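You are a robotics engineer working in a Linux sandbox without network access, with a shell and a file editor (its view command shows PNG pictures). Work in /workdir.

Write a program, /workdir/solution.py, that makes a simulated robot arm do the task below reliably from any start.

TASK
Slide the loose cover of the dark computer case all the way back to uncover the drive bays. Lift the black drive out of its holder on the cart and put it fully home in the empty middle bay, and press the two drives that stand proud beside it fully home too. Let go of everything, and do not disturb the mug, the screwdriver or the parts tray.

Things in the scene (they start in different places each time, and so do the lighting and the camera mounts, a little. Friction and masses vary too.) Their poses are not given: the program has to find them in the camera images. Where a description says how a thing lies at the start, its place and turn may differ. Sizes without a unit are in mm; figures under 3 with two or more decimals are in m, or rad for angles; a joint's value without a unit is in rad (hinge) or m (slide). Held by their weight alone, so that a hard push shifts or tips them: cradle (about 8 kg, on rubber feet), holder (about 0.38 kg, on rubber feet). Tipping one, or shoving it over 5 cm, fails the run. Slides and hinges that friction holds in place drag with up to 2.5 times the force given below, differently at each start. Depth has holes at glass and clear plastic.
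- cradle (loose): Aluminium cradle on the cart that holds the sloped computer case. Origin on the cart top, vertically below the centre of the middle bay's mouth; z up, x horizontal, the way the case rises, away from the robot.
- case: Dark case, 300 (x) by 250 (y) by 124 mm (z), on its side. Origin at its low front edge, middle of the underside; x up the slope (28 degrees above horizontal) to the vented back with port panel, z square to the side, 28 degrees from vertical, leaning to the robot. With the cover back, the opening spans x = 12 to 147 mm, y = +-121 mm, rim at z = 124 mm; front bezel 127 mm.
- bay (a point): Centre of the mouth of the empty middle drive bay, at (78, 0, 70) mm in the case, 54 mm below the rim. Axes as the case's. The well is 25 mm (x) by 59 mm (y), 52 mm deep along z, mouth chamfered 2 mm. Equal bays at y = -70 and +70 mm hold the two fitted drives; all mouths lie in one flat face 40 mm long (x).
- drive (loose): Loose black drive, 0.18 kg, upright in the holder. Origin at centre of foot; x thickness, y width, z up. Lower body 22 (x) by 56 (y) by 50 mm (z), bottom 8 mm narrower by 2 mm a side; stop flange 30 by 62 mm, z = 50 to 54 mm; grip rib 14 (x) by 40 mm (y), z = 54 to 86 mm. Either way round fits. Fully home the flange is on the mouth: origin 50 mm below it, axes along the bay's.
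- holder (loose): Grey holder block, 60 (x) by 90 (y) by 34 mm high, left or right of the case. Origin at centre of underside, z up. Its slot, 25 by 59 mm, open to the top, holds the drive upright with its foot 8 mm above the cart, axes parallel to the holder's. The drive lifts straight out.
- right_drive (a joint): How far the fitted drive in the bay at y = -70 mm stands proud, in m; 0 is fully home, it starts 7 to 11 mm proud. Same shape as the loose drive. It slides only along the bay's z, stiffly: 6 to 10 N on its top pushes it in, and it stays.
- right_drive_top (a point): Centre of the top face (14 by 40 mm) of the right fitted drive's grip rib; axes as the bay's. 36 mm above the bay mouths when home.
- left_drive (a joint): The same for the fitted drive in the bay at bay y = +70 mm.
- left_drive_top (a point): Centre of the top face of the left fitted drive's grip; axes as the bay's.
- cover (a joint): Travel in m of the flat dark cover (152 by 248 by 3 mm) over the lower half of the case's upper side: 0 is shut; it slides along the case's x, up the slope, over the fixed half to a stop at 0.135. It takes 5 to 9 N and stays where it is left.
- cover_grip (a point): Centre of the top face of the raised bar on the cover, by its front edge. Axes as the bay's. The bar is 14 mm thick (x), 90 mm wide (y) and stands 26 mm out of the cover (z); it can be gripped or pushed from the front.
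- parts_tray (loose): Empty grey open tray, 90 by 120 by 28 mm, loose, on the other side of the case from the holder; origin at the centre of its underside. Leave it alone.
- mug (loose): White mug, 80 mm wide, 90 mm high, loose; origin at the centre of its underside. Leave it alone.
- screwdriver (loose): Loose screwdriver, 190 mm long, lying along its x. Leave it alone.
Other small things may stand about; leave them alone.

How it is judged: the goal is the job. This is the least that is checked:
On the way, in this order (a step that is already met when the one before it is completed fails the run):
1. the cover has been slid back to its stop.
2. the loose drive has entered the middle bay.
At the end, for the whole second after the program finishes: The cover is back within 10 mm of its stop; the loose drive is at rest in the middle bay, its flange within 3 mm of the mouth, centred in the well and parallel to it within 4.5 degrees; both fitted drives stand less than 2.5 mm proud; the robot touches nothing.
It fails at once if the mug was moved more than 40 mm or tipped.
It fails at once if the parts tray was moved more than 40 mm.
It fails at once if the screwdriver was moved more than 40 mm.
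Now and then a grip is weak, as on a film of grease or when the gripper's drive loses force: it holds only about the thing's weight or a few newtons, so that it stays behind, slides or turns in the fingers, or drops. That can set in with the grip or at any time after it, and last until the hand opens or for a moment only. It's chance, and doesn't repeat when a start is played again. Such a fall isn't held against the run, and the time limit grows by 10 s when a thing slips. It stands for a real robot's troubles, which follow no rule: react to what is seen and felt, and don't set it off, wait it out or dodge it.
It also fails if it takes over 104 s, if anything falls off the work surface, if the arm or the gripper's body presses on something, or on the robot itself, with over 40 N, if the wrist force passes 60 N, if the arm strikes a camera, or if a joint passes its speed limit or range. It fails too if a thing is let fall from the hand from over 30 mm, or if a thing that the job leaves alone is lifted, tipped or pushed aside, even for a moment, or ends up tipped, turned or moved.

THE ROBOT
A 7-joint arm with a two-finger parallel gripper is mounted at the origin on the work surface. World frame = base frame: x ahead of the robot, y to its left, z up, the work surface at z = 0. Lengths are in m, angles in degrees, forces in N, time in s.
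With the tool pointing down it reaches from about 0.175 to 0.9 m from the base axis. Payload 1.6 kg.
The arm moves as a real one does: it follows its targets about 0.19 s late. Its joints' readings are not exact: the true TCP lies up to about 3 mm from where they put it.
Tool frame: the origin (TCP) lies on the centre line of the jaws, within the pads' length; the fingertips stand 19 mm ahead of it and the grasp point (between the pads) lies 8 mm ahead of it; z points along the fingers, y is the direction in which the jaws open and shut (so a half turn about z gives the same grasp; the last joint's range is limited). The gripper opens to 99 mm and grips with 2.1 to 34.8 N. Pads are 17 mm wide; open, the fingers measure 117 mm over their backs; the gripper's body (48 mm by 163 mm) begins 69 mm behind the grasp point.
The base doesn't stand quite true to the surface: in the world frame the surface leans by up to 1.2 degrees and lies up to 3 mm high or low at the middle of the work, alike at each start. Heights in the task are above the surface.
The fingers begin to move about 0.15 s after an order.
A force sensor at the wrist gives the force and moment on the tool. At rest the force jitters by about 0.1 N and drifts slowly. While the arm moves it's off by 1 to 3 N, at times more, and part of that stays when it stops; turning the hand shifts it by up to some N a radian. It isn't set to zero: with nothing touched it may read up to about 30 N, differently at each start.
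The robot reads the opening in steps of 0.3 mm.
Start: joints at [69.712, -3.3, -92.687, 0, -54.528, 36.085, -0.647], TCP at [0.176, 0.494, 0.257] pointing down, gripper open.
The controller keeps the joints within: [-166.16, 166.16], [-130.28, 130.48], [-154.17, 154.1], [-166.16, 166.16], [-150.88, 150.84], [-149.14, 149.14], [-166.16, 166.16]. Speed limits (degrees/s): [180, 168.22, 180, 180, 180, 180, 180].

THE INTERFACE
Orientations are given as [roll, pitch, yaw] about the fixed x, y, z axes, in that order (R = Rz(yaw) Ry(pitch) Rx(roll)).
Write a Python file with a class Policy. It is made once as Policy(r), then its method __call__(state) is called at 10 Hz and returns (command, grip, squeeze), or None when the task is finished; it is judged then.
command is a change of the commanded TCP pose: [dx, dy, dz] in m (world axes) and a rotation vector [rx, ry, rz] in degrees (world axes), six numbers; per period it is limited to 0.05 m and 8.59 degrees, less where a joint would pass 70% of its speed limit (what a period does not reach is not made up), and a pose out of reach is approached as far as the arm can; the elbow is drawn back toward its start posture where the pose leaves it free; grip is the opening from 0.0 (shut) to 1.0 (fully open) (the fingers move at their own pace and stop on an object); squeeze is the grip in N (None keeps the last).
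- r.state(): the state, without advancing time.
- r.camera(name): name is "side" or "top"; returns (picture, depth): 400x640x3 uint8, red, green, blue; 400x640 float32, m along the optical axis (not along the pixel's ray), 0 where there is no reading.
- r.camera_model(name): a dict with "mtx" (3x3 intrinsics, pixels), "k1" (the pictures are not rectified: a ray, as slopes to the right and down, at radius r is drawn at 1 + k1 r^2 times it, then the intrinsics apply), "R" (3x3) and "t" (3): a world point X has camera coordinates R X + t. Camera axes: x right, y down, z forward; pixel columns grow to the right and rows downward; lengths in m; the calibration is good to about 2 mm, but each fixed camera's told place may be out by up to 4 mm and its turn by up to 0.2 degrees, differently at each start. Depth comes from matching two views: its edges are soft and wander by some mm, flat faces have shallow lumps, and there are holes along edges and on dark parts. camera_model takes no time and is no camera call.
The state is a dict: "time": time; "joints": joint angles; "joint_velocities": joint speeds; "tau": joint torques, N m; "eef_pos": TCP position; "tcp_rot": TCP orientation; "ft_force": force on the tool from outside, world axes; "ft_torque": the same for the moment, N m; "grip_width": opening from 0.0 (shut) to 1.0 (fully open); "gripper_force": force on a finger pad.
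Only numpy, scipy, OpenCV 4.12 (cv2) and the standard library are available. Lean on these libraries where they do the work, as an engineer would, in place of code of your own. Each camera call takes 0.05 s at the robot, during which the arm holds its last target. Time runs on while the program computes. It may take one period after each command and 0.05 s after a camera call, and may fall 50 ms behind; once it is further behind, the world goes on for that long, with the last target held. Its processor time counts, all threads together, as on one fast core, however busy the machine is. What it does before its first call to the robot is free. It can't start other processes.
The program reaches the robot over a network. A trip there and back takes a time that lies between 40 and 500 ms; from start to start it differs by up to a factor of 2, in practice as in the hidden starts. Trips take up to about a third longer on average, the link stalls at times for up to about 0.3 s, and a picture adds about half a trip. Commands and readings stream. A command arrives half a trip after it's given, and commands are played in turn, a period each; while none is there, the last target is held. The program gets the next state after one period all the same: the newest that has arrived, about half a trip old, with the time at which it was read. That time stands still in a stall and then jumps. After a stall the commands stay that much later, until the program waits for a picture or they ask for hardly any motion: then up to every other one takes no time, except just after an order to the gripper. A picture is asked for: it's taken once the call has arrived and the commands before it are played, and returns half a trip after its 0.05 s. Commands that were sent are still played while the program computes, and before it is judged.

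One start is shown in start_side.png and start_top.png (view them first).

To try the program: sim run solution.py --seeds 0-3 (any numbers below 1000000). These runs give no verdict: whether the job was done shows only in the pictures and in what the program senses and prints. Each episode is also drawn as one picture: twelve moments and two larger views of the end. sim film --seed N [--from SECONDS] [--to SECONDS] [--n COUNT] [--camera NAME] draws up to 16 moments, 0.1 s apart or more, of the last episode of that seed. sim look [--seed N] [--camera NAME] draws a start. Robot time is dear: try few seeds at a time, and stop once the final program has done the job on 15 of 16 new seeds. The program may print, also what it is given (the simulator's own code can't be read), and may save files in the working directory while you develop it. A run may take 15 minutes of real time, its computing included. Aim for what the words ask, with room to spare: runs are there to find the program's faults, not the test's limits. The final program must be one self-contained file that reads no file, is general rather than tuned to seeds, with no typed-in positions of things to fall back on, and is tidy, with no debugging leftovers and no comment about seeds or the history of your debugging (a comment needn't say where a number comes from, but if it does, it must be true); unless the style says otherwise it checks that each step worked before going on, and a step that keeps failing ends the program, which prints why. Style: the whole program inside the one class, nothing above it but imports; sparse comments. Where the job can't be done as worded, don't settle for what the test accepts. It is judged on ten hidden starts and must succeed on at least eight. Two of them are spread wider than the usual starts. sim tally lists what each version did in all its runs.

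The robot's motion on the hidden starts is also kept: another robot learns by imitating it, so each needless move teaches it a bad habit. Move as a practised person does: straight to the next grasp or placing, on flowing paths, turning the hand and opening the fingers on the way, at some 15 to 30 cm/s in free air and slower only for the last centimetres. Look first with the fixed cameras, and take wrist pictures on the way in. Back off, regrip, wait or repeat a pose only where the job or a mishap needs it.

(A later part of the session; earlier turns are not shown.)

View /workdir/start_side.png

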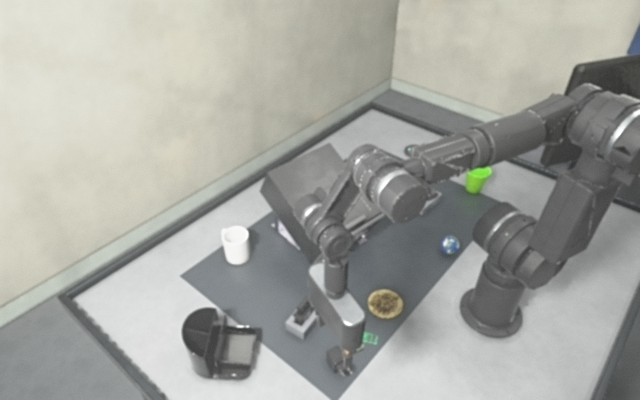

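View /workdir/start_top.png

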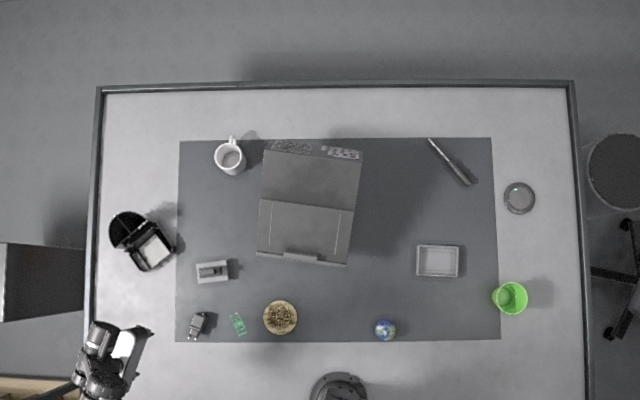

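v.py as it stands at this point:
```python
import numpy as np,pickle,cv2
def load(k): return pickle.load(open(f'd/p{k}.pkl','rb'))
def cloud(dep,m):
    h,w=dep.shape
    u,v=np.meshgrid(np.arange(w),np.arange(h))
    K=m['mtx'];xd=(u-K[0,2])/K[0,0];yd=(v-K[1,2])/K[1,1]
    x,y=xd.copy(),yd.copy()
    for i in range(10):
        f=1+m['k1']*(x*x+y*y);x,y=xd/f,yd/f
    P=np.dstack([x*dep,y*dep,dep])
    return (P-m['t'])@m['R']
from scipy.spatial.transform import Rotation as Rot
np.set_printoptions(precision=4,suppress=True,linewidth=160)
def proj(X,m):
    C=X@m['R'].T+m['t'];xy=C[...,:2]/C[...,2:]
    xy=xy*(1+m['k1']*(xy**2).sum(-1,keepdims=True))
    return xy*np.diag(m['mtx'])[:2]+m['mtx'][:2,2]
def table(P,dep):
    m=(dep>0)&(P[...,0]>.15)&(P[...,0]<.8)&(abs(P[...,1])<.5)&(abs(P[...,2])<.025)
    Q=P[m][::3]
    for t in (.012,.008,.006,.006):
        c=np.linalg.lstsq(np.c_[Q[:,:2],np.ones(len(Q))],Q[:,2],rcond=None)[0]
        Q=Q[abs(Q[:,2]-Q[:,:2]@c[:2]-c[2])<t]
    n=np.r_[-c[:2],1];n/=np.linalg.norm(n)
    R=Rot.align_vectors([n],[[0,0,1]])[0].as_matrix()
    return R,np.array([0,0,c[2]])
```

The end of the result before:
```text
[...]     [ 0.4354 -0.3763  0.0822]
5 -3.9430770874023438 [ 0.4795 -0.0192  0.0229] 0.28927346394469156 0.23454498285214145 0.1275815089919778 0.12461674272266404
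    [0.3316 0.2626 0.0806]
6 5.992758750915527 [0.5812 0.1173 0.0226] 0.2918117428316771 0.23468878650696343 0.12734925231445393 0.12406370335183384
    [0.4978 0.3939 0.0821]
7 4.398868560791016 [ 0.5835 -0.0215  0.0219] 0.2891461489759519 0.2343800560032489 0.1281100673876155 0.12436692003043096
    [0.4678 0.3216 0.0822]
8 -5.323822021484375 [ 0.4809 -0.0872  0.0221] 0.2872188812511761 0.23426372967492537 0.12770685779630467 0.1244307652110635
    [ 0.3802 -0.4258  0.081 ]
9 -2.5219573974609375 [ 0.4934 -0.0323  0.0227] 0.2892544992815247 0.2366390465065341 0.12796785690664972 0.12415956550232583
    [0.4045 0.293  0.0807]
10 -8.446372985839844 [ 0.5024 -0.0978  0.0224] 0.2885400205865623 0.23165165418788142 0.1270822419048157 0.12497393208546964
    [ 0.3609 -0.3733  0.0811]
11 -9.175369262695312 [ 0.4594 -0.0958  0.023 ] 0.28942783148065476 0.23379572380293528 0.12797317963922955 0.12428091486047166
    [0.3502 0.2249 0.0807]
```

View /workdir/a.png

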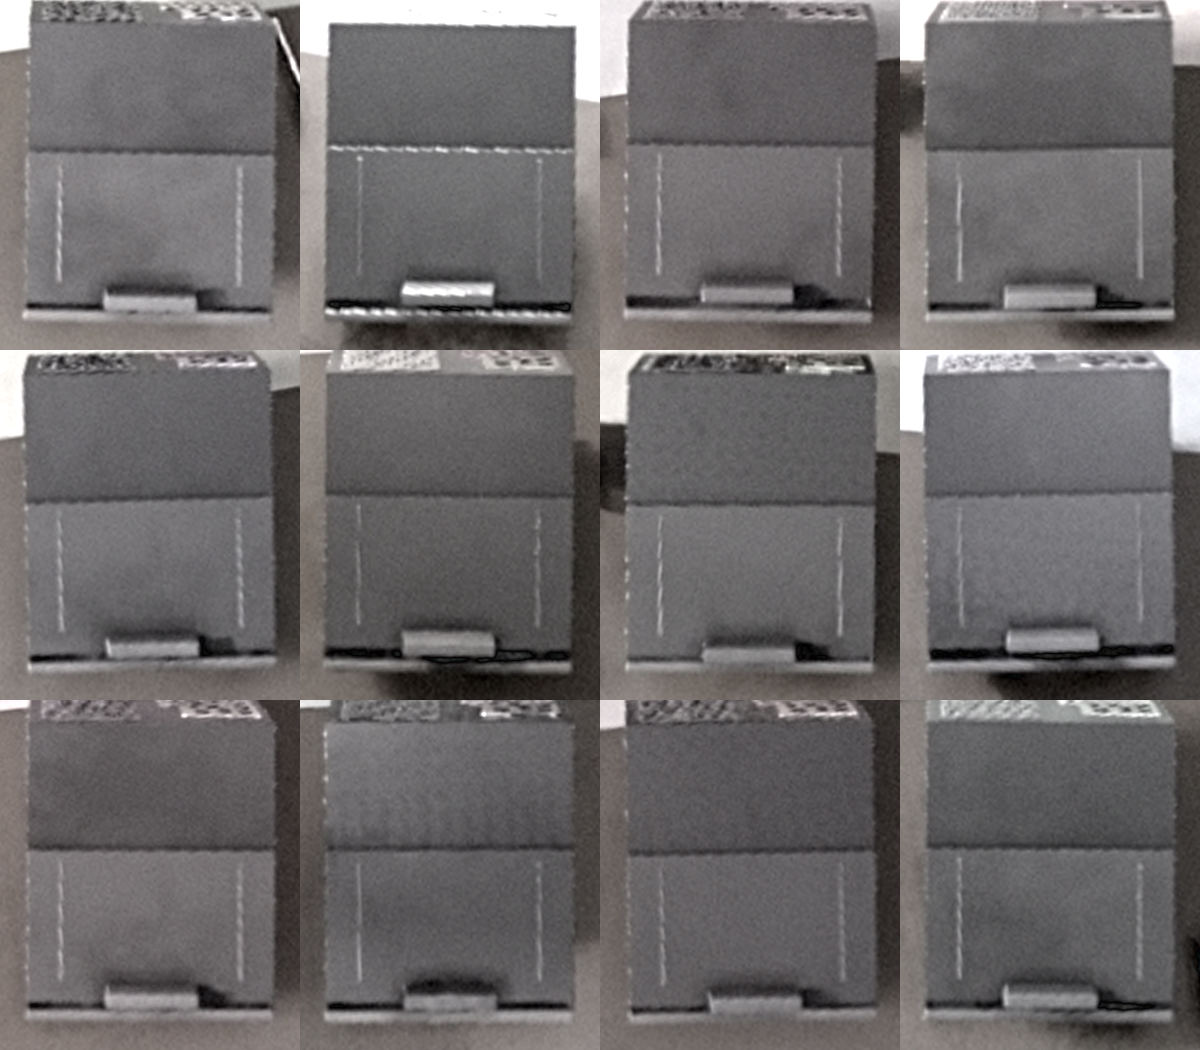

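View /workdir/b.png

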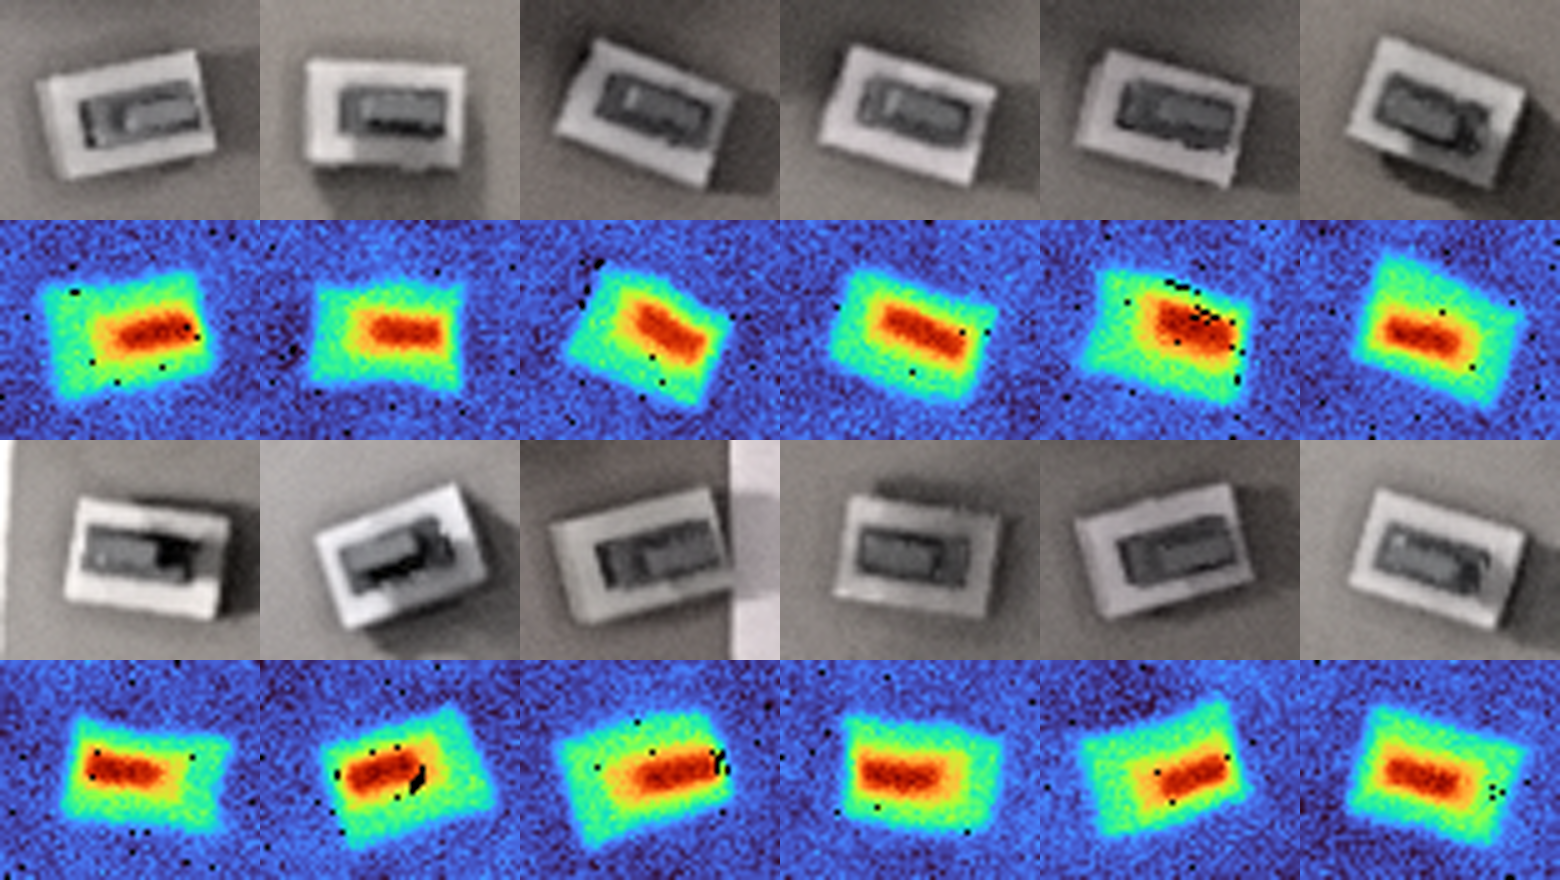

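```bash
cd /workdir; cat > per.py <<'E'
import numpy as np, cv2
from scipy import ndimage, optimize
from scipy.spatial.transform import Rotation as Rot
class Per:
    DRIVE = [((-.011, -.028, 0), (.011, .028, .050)), ((-.015, -.031, .050), (.015, .031, .054)),
             ((-.007, -.020, .054), (.007, .020, .086))]
    def project(self, X):
        C = X @ self.cam_R.T + self.cam_t
        xy = C[..., :2] / C[..., 2:]
        xy = xy * (1 + self.k1 * (xy ** 2).sum(-1, keepdims=True))
        return xy * np.diag(self.mtx)[:2] + self.mtx[:2, 2]
    def setup(self,m,im,dep):
        self.mtx,self.k1,self.cam_R,self.cam_t=m['mtx'],m['k1'],m['R'],m['t']
        uv=np.dstack(np.meshgrid(np.arange(640.),np.arange(400.)))
        xy=cv2.undistortPoints(uv.reshape(-1,1,2),self.mtx,np.array([self.k1,0,0,0])).reshape(400,640,2)
        self.rays=np.dstack([xy,np.ones((400,640))])
        P=(self.rays*dep[...,None]-self.cam_t)@self.cam_R
        import v
        self.Rt,self.o=v.table(P,dep)
        self.cam_t=self.cam_t+self.cam_R@self.o; self.cam_R=self.cam_R@self.Rt
        self.P=(P-self.o)@self.Rt; self.P[dep==0]=np.nan
        self.gray=cv2.GaussianBlur(np.log(im.astype('f4').mean(2)+10),(0,0),.5)
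    def sample(self,uv):
        return ndimage.map_coordinates(self.gray,[uv[...,1],uv[...,0]],order=1,mode='nearest')
E
cat > an3.py <<'E'
from v import *
from per import Per
from scipy import optimize
import time
for k in range(12):
  for j in range(1):
    d=load(k);s=Per();s.setup(d['top_m'],*d['top'][j]);P=s.P
    mm=(P[...,0]>.25)&(P[...,0]<.95)&(abs(P[...,1])<.45)&(P[...,2]>.125)&(P[...,2]<.33)
    n,lab,st,_=cv2.connectedComponentsWithStats(mm.astype('u1'));mm=lab==1+st[1:,4].argmax()
    Q=P[mm]
    (cx,cy),(w,h),a=cv2.minAreaRect(Q[:,:2].astype('f4'));yaw=(a+45)%90-45
    R=Rot.from_euler('ZY',[yaw,-28],degrees=True).as_matrix()
    L=Q@R; z=np.median(L[:,2]);L=L[abs(L[:,2]-z)<.008]
    x0,x1=np.percentile(L[:,0],[1,99]);y0,y1=np.percentile(L[:,1],[1,99])
    org=R@np.array([(x0+x1)/2-.15,(y0+y1)/2,z-.1262])
    def prof(R,org,axis,lo,hi,a,b,z):
        t=np.arange(lo,hi,.0005);w=np.linspace(a,b,60)
        T,W=np.meshgrid(t,w,indexing='ij')
        X=np.dstack([T,W,T*0+z] if axis==0 else [W,T,T*0+z])
        return t,s.sample(s.project(X@R.T+org)).mean(1)
    def pose(q):
        R=Rot.from_euler('ZY',[yaw+q[0],-28],degrees=True).as_matrix()
        return R,org+R0@[.1,0,.127]+R0@[0,q[1]*1e-3,0]-R@[.1,0,.127]
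    R0=R
    def sc(q):
        R,o=pose(q);t=0
        for y in(-.09,.09):
            X=np.array([[[x,y+e,.127] for x in np.linspace(.05,.145,40)] for e in(-.004,0,.004)])
            t+=s.sample(s.project(X@R.T+o)).mean(1)@[-1,2,-1]
        for x,z in((.166,.127),(.3,.124),(0,.127)):
            _,p=prof(R,o,0,x-.012,x+.012,-.115,.115,z); t+=((p[6:]-p[:-6])**2).sum()**.5*.15
        return -t
    q=min(([a,b] for a in np.arange(-3,3.1,.5) for b in range(-4,5)),key=sc)
    q=optimize.minimize(sc,q,method='Nelder-Mead',options=dict(initial_simplex=np.array(q)+[[0,0],[.3,0],[0,.5]],xatol=.02)).x
    R,o=pose(q)
    print(k,q,o)
    img=np.full((330,1500,3),255,'u1')
    for args,col,off,sc_ in (((0,-.02,.32,.055,.08,.127),(255,0,0),.02,4400),((0,-.02,.32,-.035,.035,.153),(0,0,255),.02,4400),((1,-.17,.17,.05,.14,.127),(0,150,0),.17,4400)):
        t,p=prof(R,o,*args)
        cv2.polylines(img,[np.c_[(t+off)*sc_,(165 if args[0]==0 else 260)-(p-np.median(p))*200].astype('i4')],0,col)
    for x in(0,.012,.164,.3):cv2.line(img,(int((x+.02)*4400),0),(int((x+.02)*4400),200),(0,0,0))
    for x in(-.125,-.09,.09,.125):cv2.line(img,(int((x+.17)*4400),220),(int((x+.17)*4400),330),(0,0,0))
    globals().setdefault('I',[]).append(img[60:])
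cv2.imwrite('a.png',np.vstack(I[:7]))
E
python3 an3.py
```

View /workdir/a.png

```text
0 [-0.773  0.983] [ 0.5212 -0.0957  0.0222]
1 [-0.8416  0.9069] [0.562  0.1345 0.0224]
2 [-0.4871  1.6109] [0.5735 0.0758 0.0217]
3 [0.7328 0.7344] [0.555  0.0818 0.022 ]
4 [1.493 0.382] [ 0.5489 -0.0621  0.0216]
5 [-0.3352  2.4835] [ 0.4801 -0.0165  0.0223]
6 [0.2088 0.5974] [0.5815 0.1179 0.022 ]
7 [1.527  0.3711] [ 0.5839 -0.0219  0.0213]
8 [0.2698 0.0609] [ 0.4812 -0.0873  0.0214]
9 [0.1877 1.134 ] [ 0.4938 -0.0313  0.0221]
10 [ 1.2591 -1.4117] [ 0.5024 -0.0999  0.0217]
11 [-0.1721  1.0165] [ 0.4599 -0.0948  0.0224]
```

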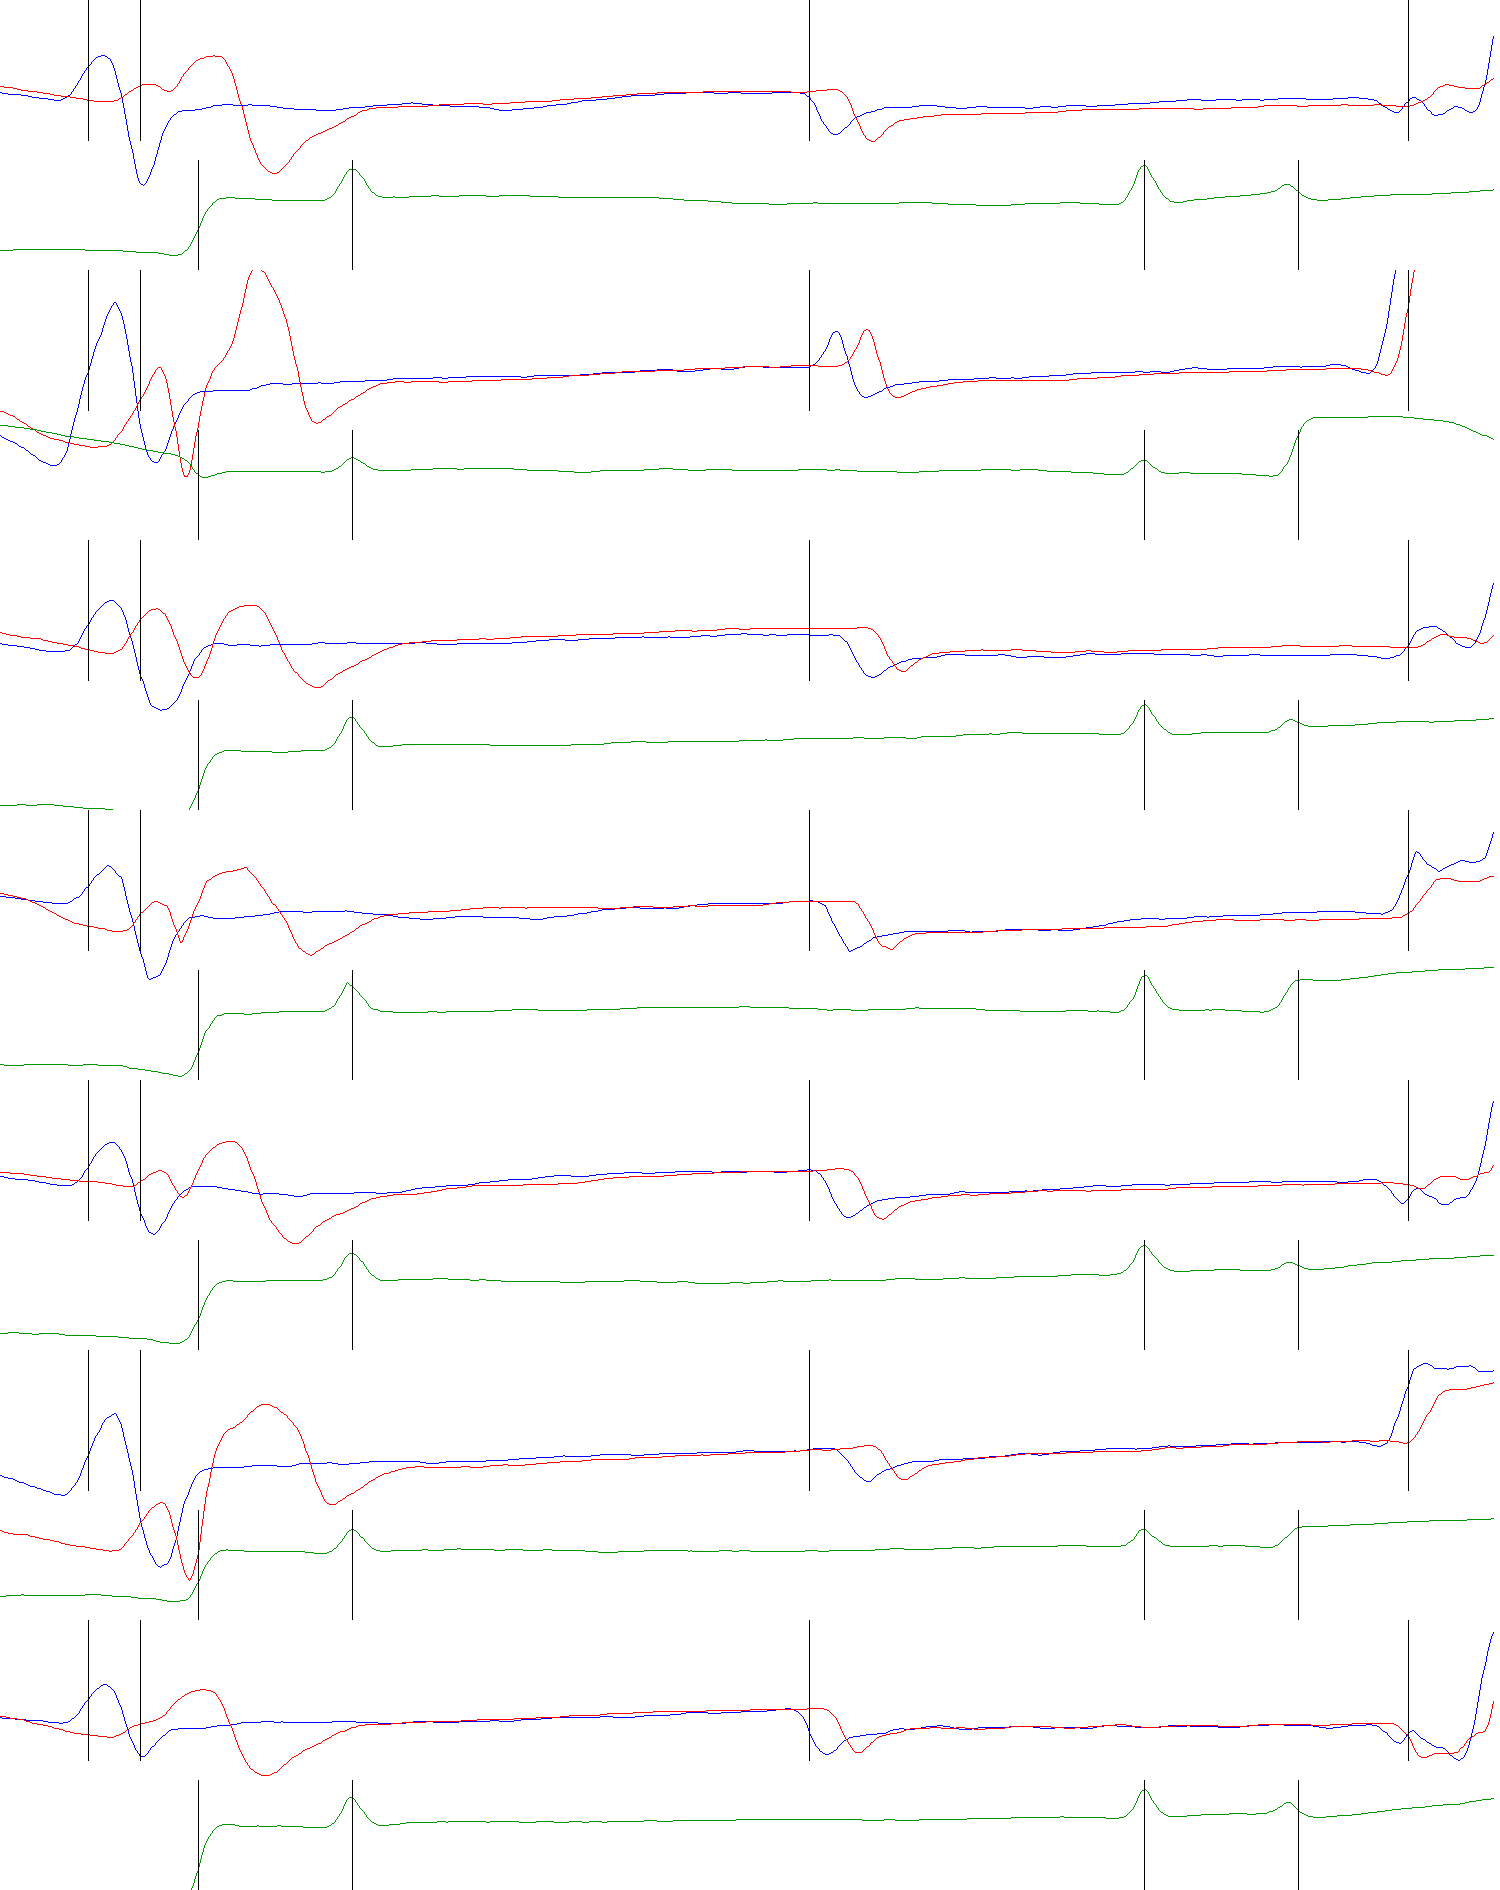

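```bash
cd /workdir; cat > core.py <<'E'
import itertools

import cv2
import numpy as np
from scipy import ndimage, optimize
from scipy.spatial.transform import Rotation as Rot, Slerp


class Policy:
    DT = 0.1
    TIP = 0.019
    DRIVE = np.array([[[-11, -28, 0], [11, 28, 50]], [[-15, -31, 50], [15, 31, 54]],
                      [[-7, -20, 54], [7, 20, 86]]]) / 1000
    HOLDER = np.array([[[-30, -45, 0], [30, 45, 34]]]) / 1000

    def __init__(self, r):
        self.r = r
        self.steps = self.run()
        self.grip, self.squeeze = 1.0, 34.0

    def __call__(self, state):
        self.s = state
        return next(self.steps, None)

    # ---- vision

    def look(self):
        picture, depth = self.r.camera("top")
        self.gray = cv2.GaussianBlur(np.log(picture.astype(np.float32).mean(2) + 10), (0, 0), 0.5)
        self.cloud = self.rays * np.where(depth > 0, depth, np.nan)[..., None] + self.eye

    def survey(self):
        m = self.r.camera_model("top")
        self.mtx, self.k1, self.cam_R = m["mtx"], m["k1"], m["R"]
        self.eye = -m["t"] @ m["R"]
        uv = np.dstack(np.meshgrid(np.arange(640.0), np.arange(400.0))).reshape(-1, 1, 2)
        xy = cv2.undistortPoints(uv, self.mtx, np.array([self.k1, 0, 0, 0])).reshape(400, 640, 2)
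        self.rays = np.dstack([xy, np.ones((400, 640))]) @ self.cam_R
        self.look()
        Q = self.cloud[::2, ::2]
        Q = Q[(abs(Q[..., 0] - 0.48) < 0.33) & (abs(Q[..., 1]) < 0.5) & (abs(Q[..., 2]) < 0.025)]
        for tol in (0.012, 0.008, 0.006, 0.006):
            c = np.linalg.lstsq(np.c_[Q[:, :2], np.ones(len(Q))], Q[:, 2], rcond=None)[0]
            Q = Q[abs(Q[:, 2] - Q[:, :2] @ c[:2] - c[2]) < tol]
        self.level = Rot.align_vectors([[-c[0], -c[1], 1]], [[0, 0, 1]])[0].as_matrix()
        self.floor = np.array([0, 0, c[2]])

    def project(self, X):
        C = (X - self.eye) @ self.cam_R.T
        xy = C[..., :2] / C[..., 2:]
        xy = xy * (1 + self.k1 * (xy ** 2).sum(-1, keepdims=True))
        return xy * np.diag(self.mtx)[:2] + self.mtx[:2, 2]

    def shade(self, uv):
        return ndimage.map_coordinates(self.gray, [uv[..., 1], uv[..., 0]], order=1, mode="nearest")

    def turned(self, yaw, pitch=0.0):
        return self.level @ Rot.from_euler("ZY", [yaw, pitch], degrees=True).as_matrix()

    @staticmethod
    def blobs(mask, least):
        n, label, stats, _ = cv2.connectedComponentsWithStats(mask.astype(np.uint8))
        return [label == i for i in 1 + np.argsort(-stats[1:, 4]) if stats[i, 4] >= least]

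    @staticmethod
    def polish(cost, start, step):
        simplex = np.vstack([start, start + np.diag(step)])
        return optimize.minimize(cost, start, method="Nelder-Mead",
                                 options=dict(initial_simplex=simplex, xatol=0.03, fatol=np.inf, maxfev=200))

    def find_case(self):
        P = (self.cloud - self.floor) @ self.level
        tall = self.blobs((P[..., 0] > 0.25) & (P[..., 0] < 1.0) & (abs(P[..., 1]) < 0.45)
                          & (P[..., 2] > 0.125) & (P[..., 2] < 0.33), 4000)
        if not tall:
            return None
        yaw = (cv2.minAreaRect(P[tall[0]][:, :2].astype(np.float32))[2] + 45) % 90 - 45
        R = self.turned(yaw, -28)
        L = self.cloud[tall[0]] @ R
        top = np.median(L[:, 2])
        mid = np.percentile(L[abs(L[:, 2] - top) < 0.008], [1, 99], axis=0).mean(0)
        centre = R @ [mid[0], mid[1], top + 0.001]
        # The two bright ribs on the cover fix y and yaw.
        ribs = np.array([[[x, y + e, 0] for x in np.linspace(-0.1, -0.005, 40) for y in (-0.09, 0.09)]
                         for e in (-0.004, 0, 0.004)])

        def pose(q):
            return self.turned(yaw + q[0], -28), centre + R[:, 1] * q[1] / 1000

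        def cost(q):
            Rq, cq = pose(q)
            return self.shade(self.project(ribs @ Rq.T + cq)).mean(1) @ [1, -2, 1]

        q = min(itertools.product(np.arange(-4, 4.1, 1), np.arange(-6, 6.1, 1.5)), key=cost)
        Rq, cq = pose(self.polish(cost, np.array(q), [0.4, 0.7]).x)
        return Rq, cq - Rq @ [0.15, 0, 0.127]

    @staticmethod
    def ray_hits(boxes, eye, rays):
        """Distance along each ray to the nearest box, inf if it misses."""
        t = (boxes[:, :, None, :] - eye) / rays
        near, far = t.min(1).max(-1), t.max(1).min(-1)
        return np.where(near < far, near, np.inf).min(0)

    def fit_edges(self, boxes, R, origin):
        """Slide and turn a model of boxes on the surface until its edges lie on the picture's."""
        eye = (self.eye - origin) @ R
        points, along, edge = [], [], []
        for box, axis, i, j in itertools.product(boxes, range(3), (0, 1), (0, 1)):
            a, b = (axis + 1) % 3, (axis + 2) % 3
            if box[1, axis] - box[0, axis] < 0.01 or abs(R[2, axis]) > 0.7:
                continue
            for t in np.arange(box[0, axis] + 0.003, box[1, axis] - 0.002, 0.002):
                X = np.empty(3)
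                X[[axis, a, b]] = t, box[i, a], box[j, b]
                points.append(X)
                along.append(np.eye(3)[axis])
                edge.append(len(points) if t == box[0, axis] + 0.003 else edge[-1])
        points, along, edge = np.array(points), np.array(along), np.array(edge)
        seen = self.ray_hits(boxes + [[3e-4], [-3e-4]], eye, points - eye) > 1
        points, along, edge = points[seen] @ R.T, along[seen] @ R.T, edge[seen]
        d = self.project(points + origin + along * 0.001) - self.project(points + origin)
        across = 0.7 * d[:, ::-1] * [1, -1] / np.linalg.norm(d, axis=1, keepdims=True)

        def pose(q):
            return Rot.from_rotvec(self.level[:, 2] * q[2], degrees=True).as_matrix(), self.level[:, :2] @ q[:2] / 1000

        def cost(q):
            turn, shift = pose(q)
            uv = self.project(points @ turn.T + origin + shift)
            return -abs(np.bincount(edge, self.shade(uv + across) - self.shade(uv - across))).sum()

        grid = itertools.product(np.arange(-4, 4.1, 2), np.arange(-4, 4.1, 2), np.arange(-9, 9.1, 3))
        fits = [self.polish(cost, q, [1, 1, 1.5]) for q in sorted(map(np.array, grid), key=cost)[:2]]
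        turn, shift = pose(min(fits, key=lambda f: f.fun).x)
        self.dbg = (points @ turn.T + origin + shift, min(fits, key=lambda f: f.fun).x)
        return turn @ R, origin + shift

    def find_holder(self):
        """Pose of the holder with the drive standing in it."""
        P = (self.cloud - self.floor) @ self.level
        model = np.vstack([self.HOLDER, self.DRIVE + [0, 0, 0.008]])
        best = (np.inf,)
        for blob in self.blobs((P[..., 2] > 0.075) & (P[..., 0] > 0.1) & (abs(P[..., 1]) < 0.7), 20):
            top = P[blob]
            if len(top) > 400 or top[:, 2].max() > 0.115:
                continue
            origin = self.floor + self.level[:, :2] @ top[:, :2].mean(0)
            u, v = self.project(origin + [0, 0, 0.04]).astype(int)
            X = self.cloud[max(v - 20, 0):v + 21:2, max(u - 20, 0):u + 21:2].reshape(-1, 3)
            X = X[np.isfinite(X[:, 0])]
            ground = ((self.floor - self.eye) @ self.level[:, 2]) / ((X - self.eye) @ self.level[:, 2])
            for yaw in range(-90, 90, 6):
                R = self.turned(yaw)
                t = np.minimum(self.ray_hits(model, (self.eye - origin) @ R, (X - self.eye) @ R), ground)
                miss = np.minimum(abs(t - 1), 0.015).mean()
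                if miss < best[0]:
                    best = miss, R, origin
            print('cand',origin,miss,best[0])
        return self.fit_edges(model, *best[1:]) if best[0] < 0.006 else None
E
cat > an4.py <<'E'
from v import *
from core import Policy
import time
class Fake:
    def __init__(s,d,j):s.d=d;s.j=j
    def camera(s,n):return s.d[n][s.j]
    def camera_model(s,n):return s.d[n+'_m']
hs=[]
for k in range(12):
  for j in (0,1):
    d=load(k);p=Policy.__new__(Policy);p.r=Fake(d,j)
    t=time.process_time();p.survey();t1=time.process_time();R,o=p.find_case();t2=time.process_time();H,h=p.find_holder();t3=time.process_time()
    y=lambda R:np.degrees(np.arctan2(R[1,0],R[0,0])).round(2)
    print(k,y(R),o,y(H),h,p.dbg[1],np.diff([t,t1,t2,t3]))
  u,v=p.project(h+[0,0,.04]).astype(int)
  im=cv2.resize(cv2.convertScaleAbs(d['top'][1][0],alpha=1.6,beta=-40)[v-22:v+22,u-26:u+26],None,fx=7,fy=7,interpolation=cv2.INTER_CUBIC)
  for a in p.project(p.dbg[0]):cv2.circle(im,tuple(((a-[u-26,v-22]+.5)*7).astype(int)),1,(0,0,255),-1)
  hs.append(im)
cv2.imwrite('b.png',np.vstack([np.hstack(hs[i*4:i*4+4]) for i in range(3)]))
E
python3 an4.py | awk '!/cand/ || NR<14'
```

View /workdir/b.png

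```text
cand [ 0.4039 -0.3763 -0.0054] 0.006841056640583437 0.0034336896127729923
cand [0.4985 0.5536 0.0064] 0.009868263424827951 0.0034336896127729923
0 -10.22 [ 0.5208 -0.0959  0.0216] 10.45 [ 0.4037 -0.3775 -0.0054] [-0.1918 -1.16   -1.5499] [0.1685 0.0583 0.1227]
cand [ 0.4035 -0.3765 -0.0052] 0.006957318306561746 0.003682238792914044
cand [0.4955 0.5576 0.0064] 0.010346558869468964 0.003682238792914044
cand [0.7351 0.3745 0.0071] 0.007395481425151212 0.003682238792914044
0 -10.22 [ 0.5209 -0.096   0.0213] 10.56 [ 0.4036 -0.3774 -0.0052] [ 0.1682 -0.9298 -1.4352] [0.0479 0.0223 0.0901]
cand [ 0.45   -0.2217 -0.008 ] 0.0067473426330245685 0.0036680689093773512
cand [0.4811 0.5738 0.004 ] 0.0108637383400699 0.0036680689093773512
1 8.89 [0.5617 0.134  0.0209] -3.97 [ 0.452  -0.2192 -0.008 ] [2.0173 2.472  2.0361] [0.0443 0.022  0.0737]
cand [ 0.4484 -0.2188 -0.0081] 0.006354569113010836 0.0040087151034131395
cand [0.7214 0.419  0.0042] 0.0073266823431097985 0.0040087151034131395
cand [0.4888 0.5654 0.004 ] 0.010424148057872918 0.0040087151034131395
1 9.04 [0.5611 0.1339 0.0208] -3.92 [ 0.452  -0.2193 -0.0081] [ 3.5516 -0.4475 -3.9171] [0.0452 0.0234 0.0899]
2 -8.43 [0.5731 0.0755 0.0229] -20.27 [ 0.4635 -0.2185 -0.0033] [3.0637 2.1603 3.7354] [0.042  0.0234 0.1062]
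2 -8.35 [0.5726 0.0756 0.0225] -20.38 [ 0.4636 -0.2183 -0.0034] [5.2694 0.4354 3.6217] [0.0727 0.0232 0.1095]
3 1.34 [0.5546 0.0816 0.0219] -15.92 [ 0.4766 -0.2245 -0.0039] [ 1.881  -1.7769  2.0845] [0.0501 0.0248 0.0867]
3 1.49 [0.5542 0.0815 0.0217] -15.91 [ 0.4766 -0.2245 -0.0038] [ 1.6121 -1.8187  2.0943] [0.0505 0.0254 0.0866]
4 -9.16 [ 0.5486 -0.0624  0.0186] -14.39 [ 0.4331 -0.3761 -0.0077] [-3.1932 -0.5318 -2.3878] [0.0493 0.0253 0.0982]
4 -8.96 [ 0.5484 -0.0624  0.019 ] -14.32 [ 0.4331 -0.3761 -0.0076] [-3.0033 -0.977  -2.3208] [0.0509 0.0384 0.1209]
5 -4.21 [ 0.4796 -0.017   0.0208] -21.29 [ 0.3322  0.264  -0.0002] [ 0.6728  0.4302 -3.2906] [0.0516 0.0254 0.103 ]
5 -4.06 [ 0.479  -0.0169  0.0205] -21.31 [ 0.3322  0.2639 -0.0001] [1.2508 0.0235 2.6882] [0.0585 0.0253 0.0997]
6 5.98 [0.5811 0.1176 0.0241] -6.26 [0.4966 0.39   0.004 ] [-0.7173 -2.7115 -0.2539] [0.0443 0.0242 0.082 ]
6 6.03 [0.581  0.1175 0.0245] -6.07 [0.4966 0.39   0.004 ] [-0.317  -4.0138 -6.0681] [0.0612 0.0264 0.0684]
7 5.9 [ 0.5835 -0.0222  0.0242] 19.01 [0.4679 0.3226 0.0048] [0.842  1.0653 1.0081] [0.0434 0.029  0.0883]
7 6.02 [ 0.5833 -0.0223  0.0238] 19.12 [0.4679 0.3224 0.0051] [1.3944 0.1144 1.1275] [0.0441 0.0241 0.081 ]
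8 -5.36 [ 0.4807 -0.0876  0.0209] 14.6 [ 0.3796 -0.4286 -0.0052] [-1.1676 -1.8681 -3.4   ] [0.0433 0.0235 0.0774]
8 -5.29 [ 0.481  -0.0876  0.0208] 14.79 [ 0.3795 -0.4286 -0.0053] [-1.3024 -3.2437 -3.206 ] [0.0443 0.0288 0.0649]
9 -2.58 [ 0.4934 -0.0315  0.0187] -7.32 [ 0.4045  0.2938 -0.0023] [ 0.1836  0.7965 -1.3161] [0.0426 0.0232 0.0644]
9 -2.67 [ 0.4935 -0.0315  0.0186] -7.4 [ 0.4044  0.2937 -0.0021] [-0.0199  1.616   4.6066] [0.0438 0.0233 0.0794]
10 -7.62 [ 0.5021 -0.1002  0.018 ] 15.07 [ 0.3638 -0.375  -0.0088] [ 2.6818 -1.326  -2.9255] [0.0436 0.025  0.0702]
10 -7.62 [ 0.5017 -0.1     0.0181] 15.08 [ 0.3637 -0.3749 -0.009 ] [ 0.5274 -0.2109 -2.9172] [0.0451 0.0238 0.0763]
11 -9.69 [ 0.4596 -0.095   0.0163] -16.99 [ 0.3484  0.2256 -0.0043] [-1.6148 -0.5296  1.0133] [0.0428 0.024  0.097 ]
11 -9.53 [ 0.4605 -0.0953  0.0165] -16.99 [ 0.3484  0.2255 -0.004 ] [-1.8768 -0.2794  1.0096] [0.045  0.0257 0.1359]
```

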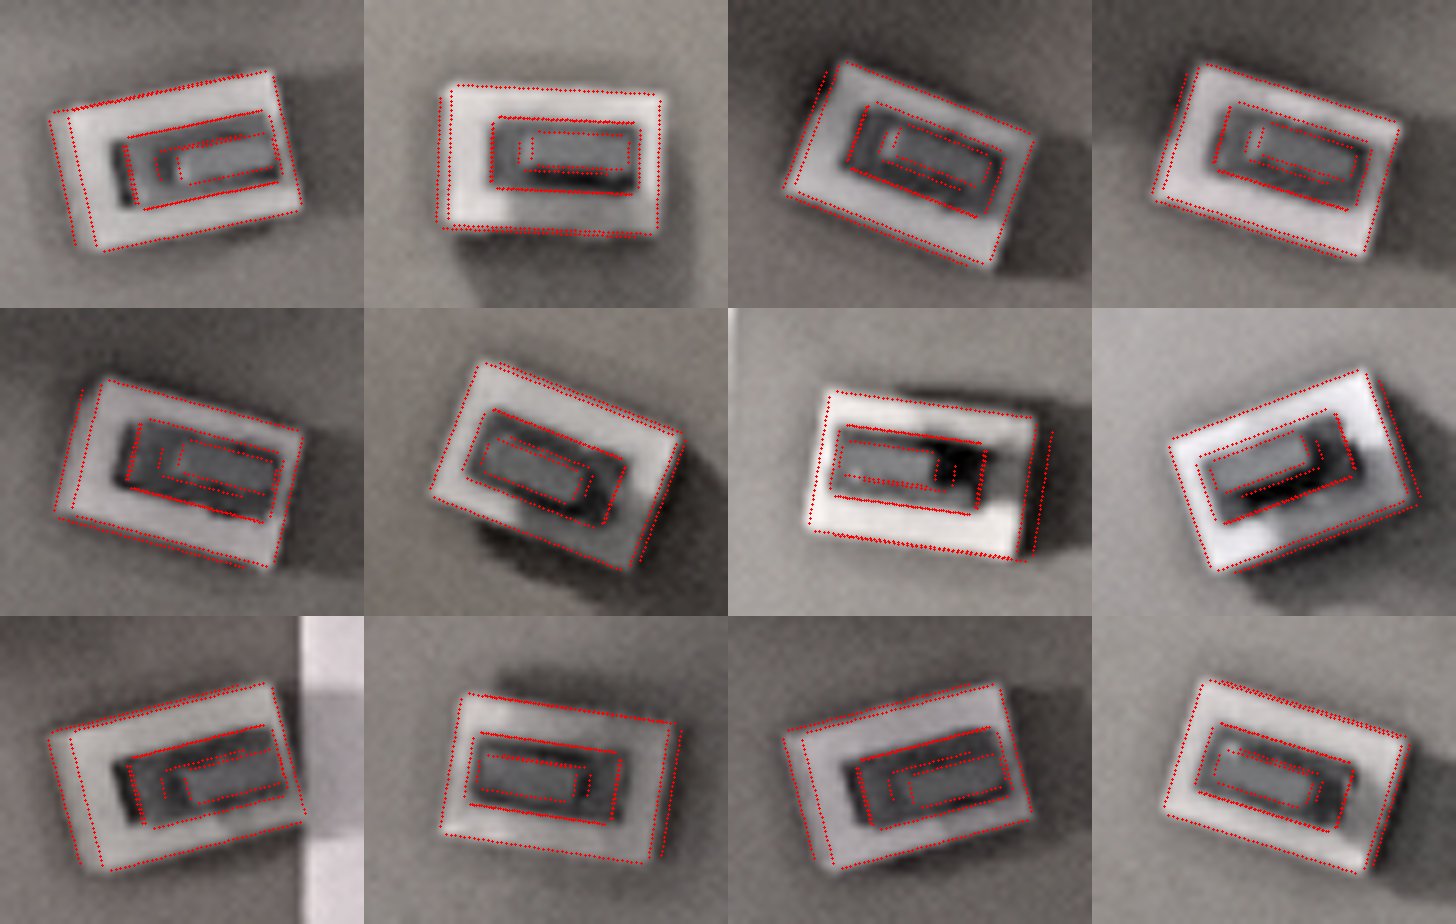

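```bash
cd /workdir; sed -i "/print('cand'/d;/self.dbg/d;s/np.arange(-4, 4.1, 2), np.arange(-4, 4.1, 2), np.arange(-9, 9.1, 3)/np.arange(-6, 6.1, 2), np.arange(-6, 6.1, 2), np.arange(-8, 8.1, 4)/" core.py
cat > mot.txt <<'E'

    # ---- motion

    def send(self, p=None, R=None):
        p = self.p if p is None else p
        R = self.R if R is None else R
        command = np.r_[p - self.p, Rot.from_matrix(R @ self.R.T).as_rotvec(degrees=True)]
        self.p, self.R = p, R
        return command, self.grip, self.squeeze

    def hold(self, seconds):
        for _ in range(round(seconds / self.DT)):
            yield self.send()

    def path(self, stops, v0=0.0, v1=0.0):
        """Poses, one a period, through stops (position, orientation, speed, corner radius)."""
        P = np.array([self.p] + [s[0] for s in stops])
        knots = np.r_[0, np.cumsum(np.linalg.norm(np.diff(P, axis=0), axis=1) + 1e-6)]
        u = np.linspace(0, knots[-1], 600)
        X = np.column_stack([np.interp(u, knots, P[:, i]) for i in range(3)])
        for i, stop in enumerate(stops[:-1], 1):
            before, after = np.diff(knots[i - 1:i + 2])
            a, b = min(stop[3], before * (1 if i == 1 else 0.5)), min(stop[3], after * (1 if i == len(stops) - 1 else 0.5))
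            m = (u > knots[i] - a) & (u < knots[i] + b)
            t = ((u[m] - knots[i] + a) / (a + b))[:, None]
            X[m] = P[i] + (1 - t) ** 2 * (P[i - 1] - P[i]) * a / before + t ** 2 * (P[i + 1] - P[i]) * b / after
        keyed = [0] + [i for i, s in enumerate(stops, 1) if s[1] is not None]
        turns = Rot.from_matrix([self.R] + [s[1] for s in stops if s[1] is not None])
        phase = np.interp(u, knots[keyed], np.arange(len(keyed)))
        part = phase % 1
        phase += 0.6 * (part * part * (3 - 2 * part) - part)
        turn = Slerp(np.arange(len(keyed)), turns)
        ds = np.linalg.norm(np.diff(X, axis=0), axis=1) + 1e-9
        angle = (turn(phase[1:]) * turn(phase[:-1]).inv()).magnitude()
        heading = np.diff(X, axis=0) / ds[:, None]
        bend = np.r_[0, np.linalg.norm(np.diff(heading, axis=0), axis=1)] / ds
        v = np.array([s[2] for s in stops])[np.searchsorted(knots, u[1:] - 1e-9) - 1]
        v = np.minimum.reduce([v, self.TURN_RATE * ds / (angle + 1e-9), np.sqrt(self.ACCEL / (bend + 1e-9))])
        v = np.r_[v0, v[:-1], v1]
        for i in range(len(ds)):
            v[i + 1] = min(v[i + 1], np.sqrt(v[i] ** 2 + 2 * self.ACCEL * ds[i]))
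        for i in reversed(range(len(ds))):
            v[i] = min(v[i], np.sqrt(v[i + 1] ** 2 + 2 * self.ACCEL * ds[i]))
        t = np.r_[0, np.cumsum(2 * ds / (v[1:] + v[:-1]))]
        ticks = np.linspace(0, t[-1], int(t[-1] / self.DT + 1) + 1)[1:]
        return zip(np.column_stack([np.interp(ticks, t, X[:, i]) for i in range(3)]),
                   turn(np.interp(ticks, t, phase)).as_matrix())

    def move(self, stops, v0=0.0, v1=0.0):
        for p, R in self.path(stops, v0, v1):
            yield self.send(p, R)
E
cat > exp.txt <<'E'
    ACCEL = 0.6
    TURN_RATE = 1.1
    def run(self):
        import pickle
        self.log=[];self.pics=[]
        for c in self.run2():
            self.log.append(dict(self.s,p=self.p,R=self.R,tag=self.tag,g=self.grip))
            yield c
        pickle.dump(dict(log=self.log,case=self.case,holder=self.holder,pics=self.pics),open('/workdir/d/e.pkl','wb'))
    def guard(self,d,v,dist,F):
        f0=self.s['ft_force']
        for i in range(int(dist/v/.1)):
            if (f0-self.s['ft_force'])@d>F: break
            yield self.send(self.p+d*v*.1)
    def run2(self):
        self.tag='go'
        self.p=self.s['eef_pos'].copy();self.R=Rot.from_euler('xyz',self.s['tcp_rot'],degrees=True).as_matrix()
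        self.survey();C,c=self.case=self.find_case();self.holder=self.find_holder()
        T=C@np.array([[0,-1,0],[-1,0,0],[0,0,-1.]])
        at=lambda x,y,z:c+C@(np.array([x,y,z+19])/1000)
        self.grip=0
        yield from self.move([(at(-50,30,165),T,.28,.08),(at(-12,0,138),T,.15,0)])
        yield from self.hold(.6)
        self.tag='push'
        f0=self.s['ft_force']
        yield from self.move([(at(25,0,138),T,.04,0),(at(125,0,138),T,.12,0)],v1=.015)
        self.tag='stop'
        for i in range(30):
            if (f0-self.s['ft_force'])@C[:,0]>28:break
            yield self.send(self.p+C[:,0]*.0012)
        yield from self.hold(.8)
        for y in (70,-70):
            self.tag='to'
            yield from self.move([(at(78,y*.9,138),T,.2,.03),(at(78,y,124),T,.1,0)])
            yield from self.hold(.5)
            self.tag='press'
            yield from self.guard(-C[:,2],.012,.035,28)
            yield from self.hold(.8)
            yield from self.move([(at(78,y,138),T,.1,0)])
        self.tag='away'
        H,h=self.holder
        yield from self.move([(at(78,-70,190),T,.2,.04),(h+[0,0,.25],H@np.array([[0,-1,0],[-1,0,0],[0,0,-1.]]),.28,0)])
        yield from self.hold(.6)
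        self.pics=[self.r.camera('top'),self.r.camera('side')]
E
cat core.py mot.txt exp.txt > exp.py; sim run exp.py --seeds 0
cat > sh.py <<'E'
from v import *
import sys
d=pickle.load(open(sys.argv[1],'rb'));C,c=d['case'];L=d['log']
f0=L[0]['ft_force']
a,b=(float(x) for x in sys.argv[2:4]) if len(sys.argv)>2 else (0,999)
np.set_printoptions(precision=1,suppress=True,linewidth=200,floatmode='fixed',sign=' ')
for s in L:
  if a<=s['time']<=b:
    R=Rot.from_euler('xyz',s['tcp_rot'],degrees=True).as_matrix()
    print(f"{s['time']:.2f} {s['tag']:6s}",(s['p']-c)@C*1e3-[0,0,19],(s['eef_pos']-c)@C*1e3-[0,0,19],'F',(s['ft_force']-f0)@C,'r',Rot.from_matrix(R@s['R'].T).as_rotvec(degrees=True)@C,f"w{s['grip_width']*99:.1f} g{s['gripper_force']:.0f}",s['joints'].round().astype(int) if len(sys.argv)<5 else (s['ft_torque']-L[0]['ft_torque'])@C*10)
E
python3 sh.py d/e.pkl
```

```text
seed 0: stopped at 13.60 s: the force at the wrist passed 60 N (13.6 s, 0.14 s of it while the program computed)
  peaks (forces smoothed over 0.04 s; joint_speed as a share of its limit): {'wrist_N': 60.05, 'joint_speed': 0.41}
seed 0 drawn, picture: /workdir/pics/film_13_0.png
1 run
Traceback (most recent call last):
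  File "/workdir/sh.py", line 3, in <module>
    d=pickle.load(open(sys.argv[1],'rb'));C,c=d['case'];L=d['log']
                  ~~~~^^^^^^^^^^^^^^^^^^
FileNotFoundError: [Errno 2] No such file or directory: 'd/e.pkl'
```

View /workdir/pics/film_13_0.png

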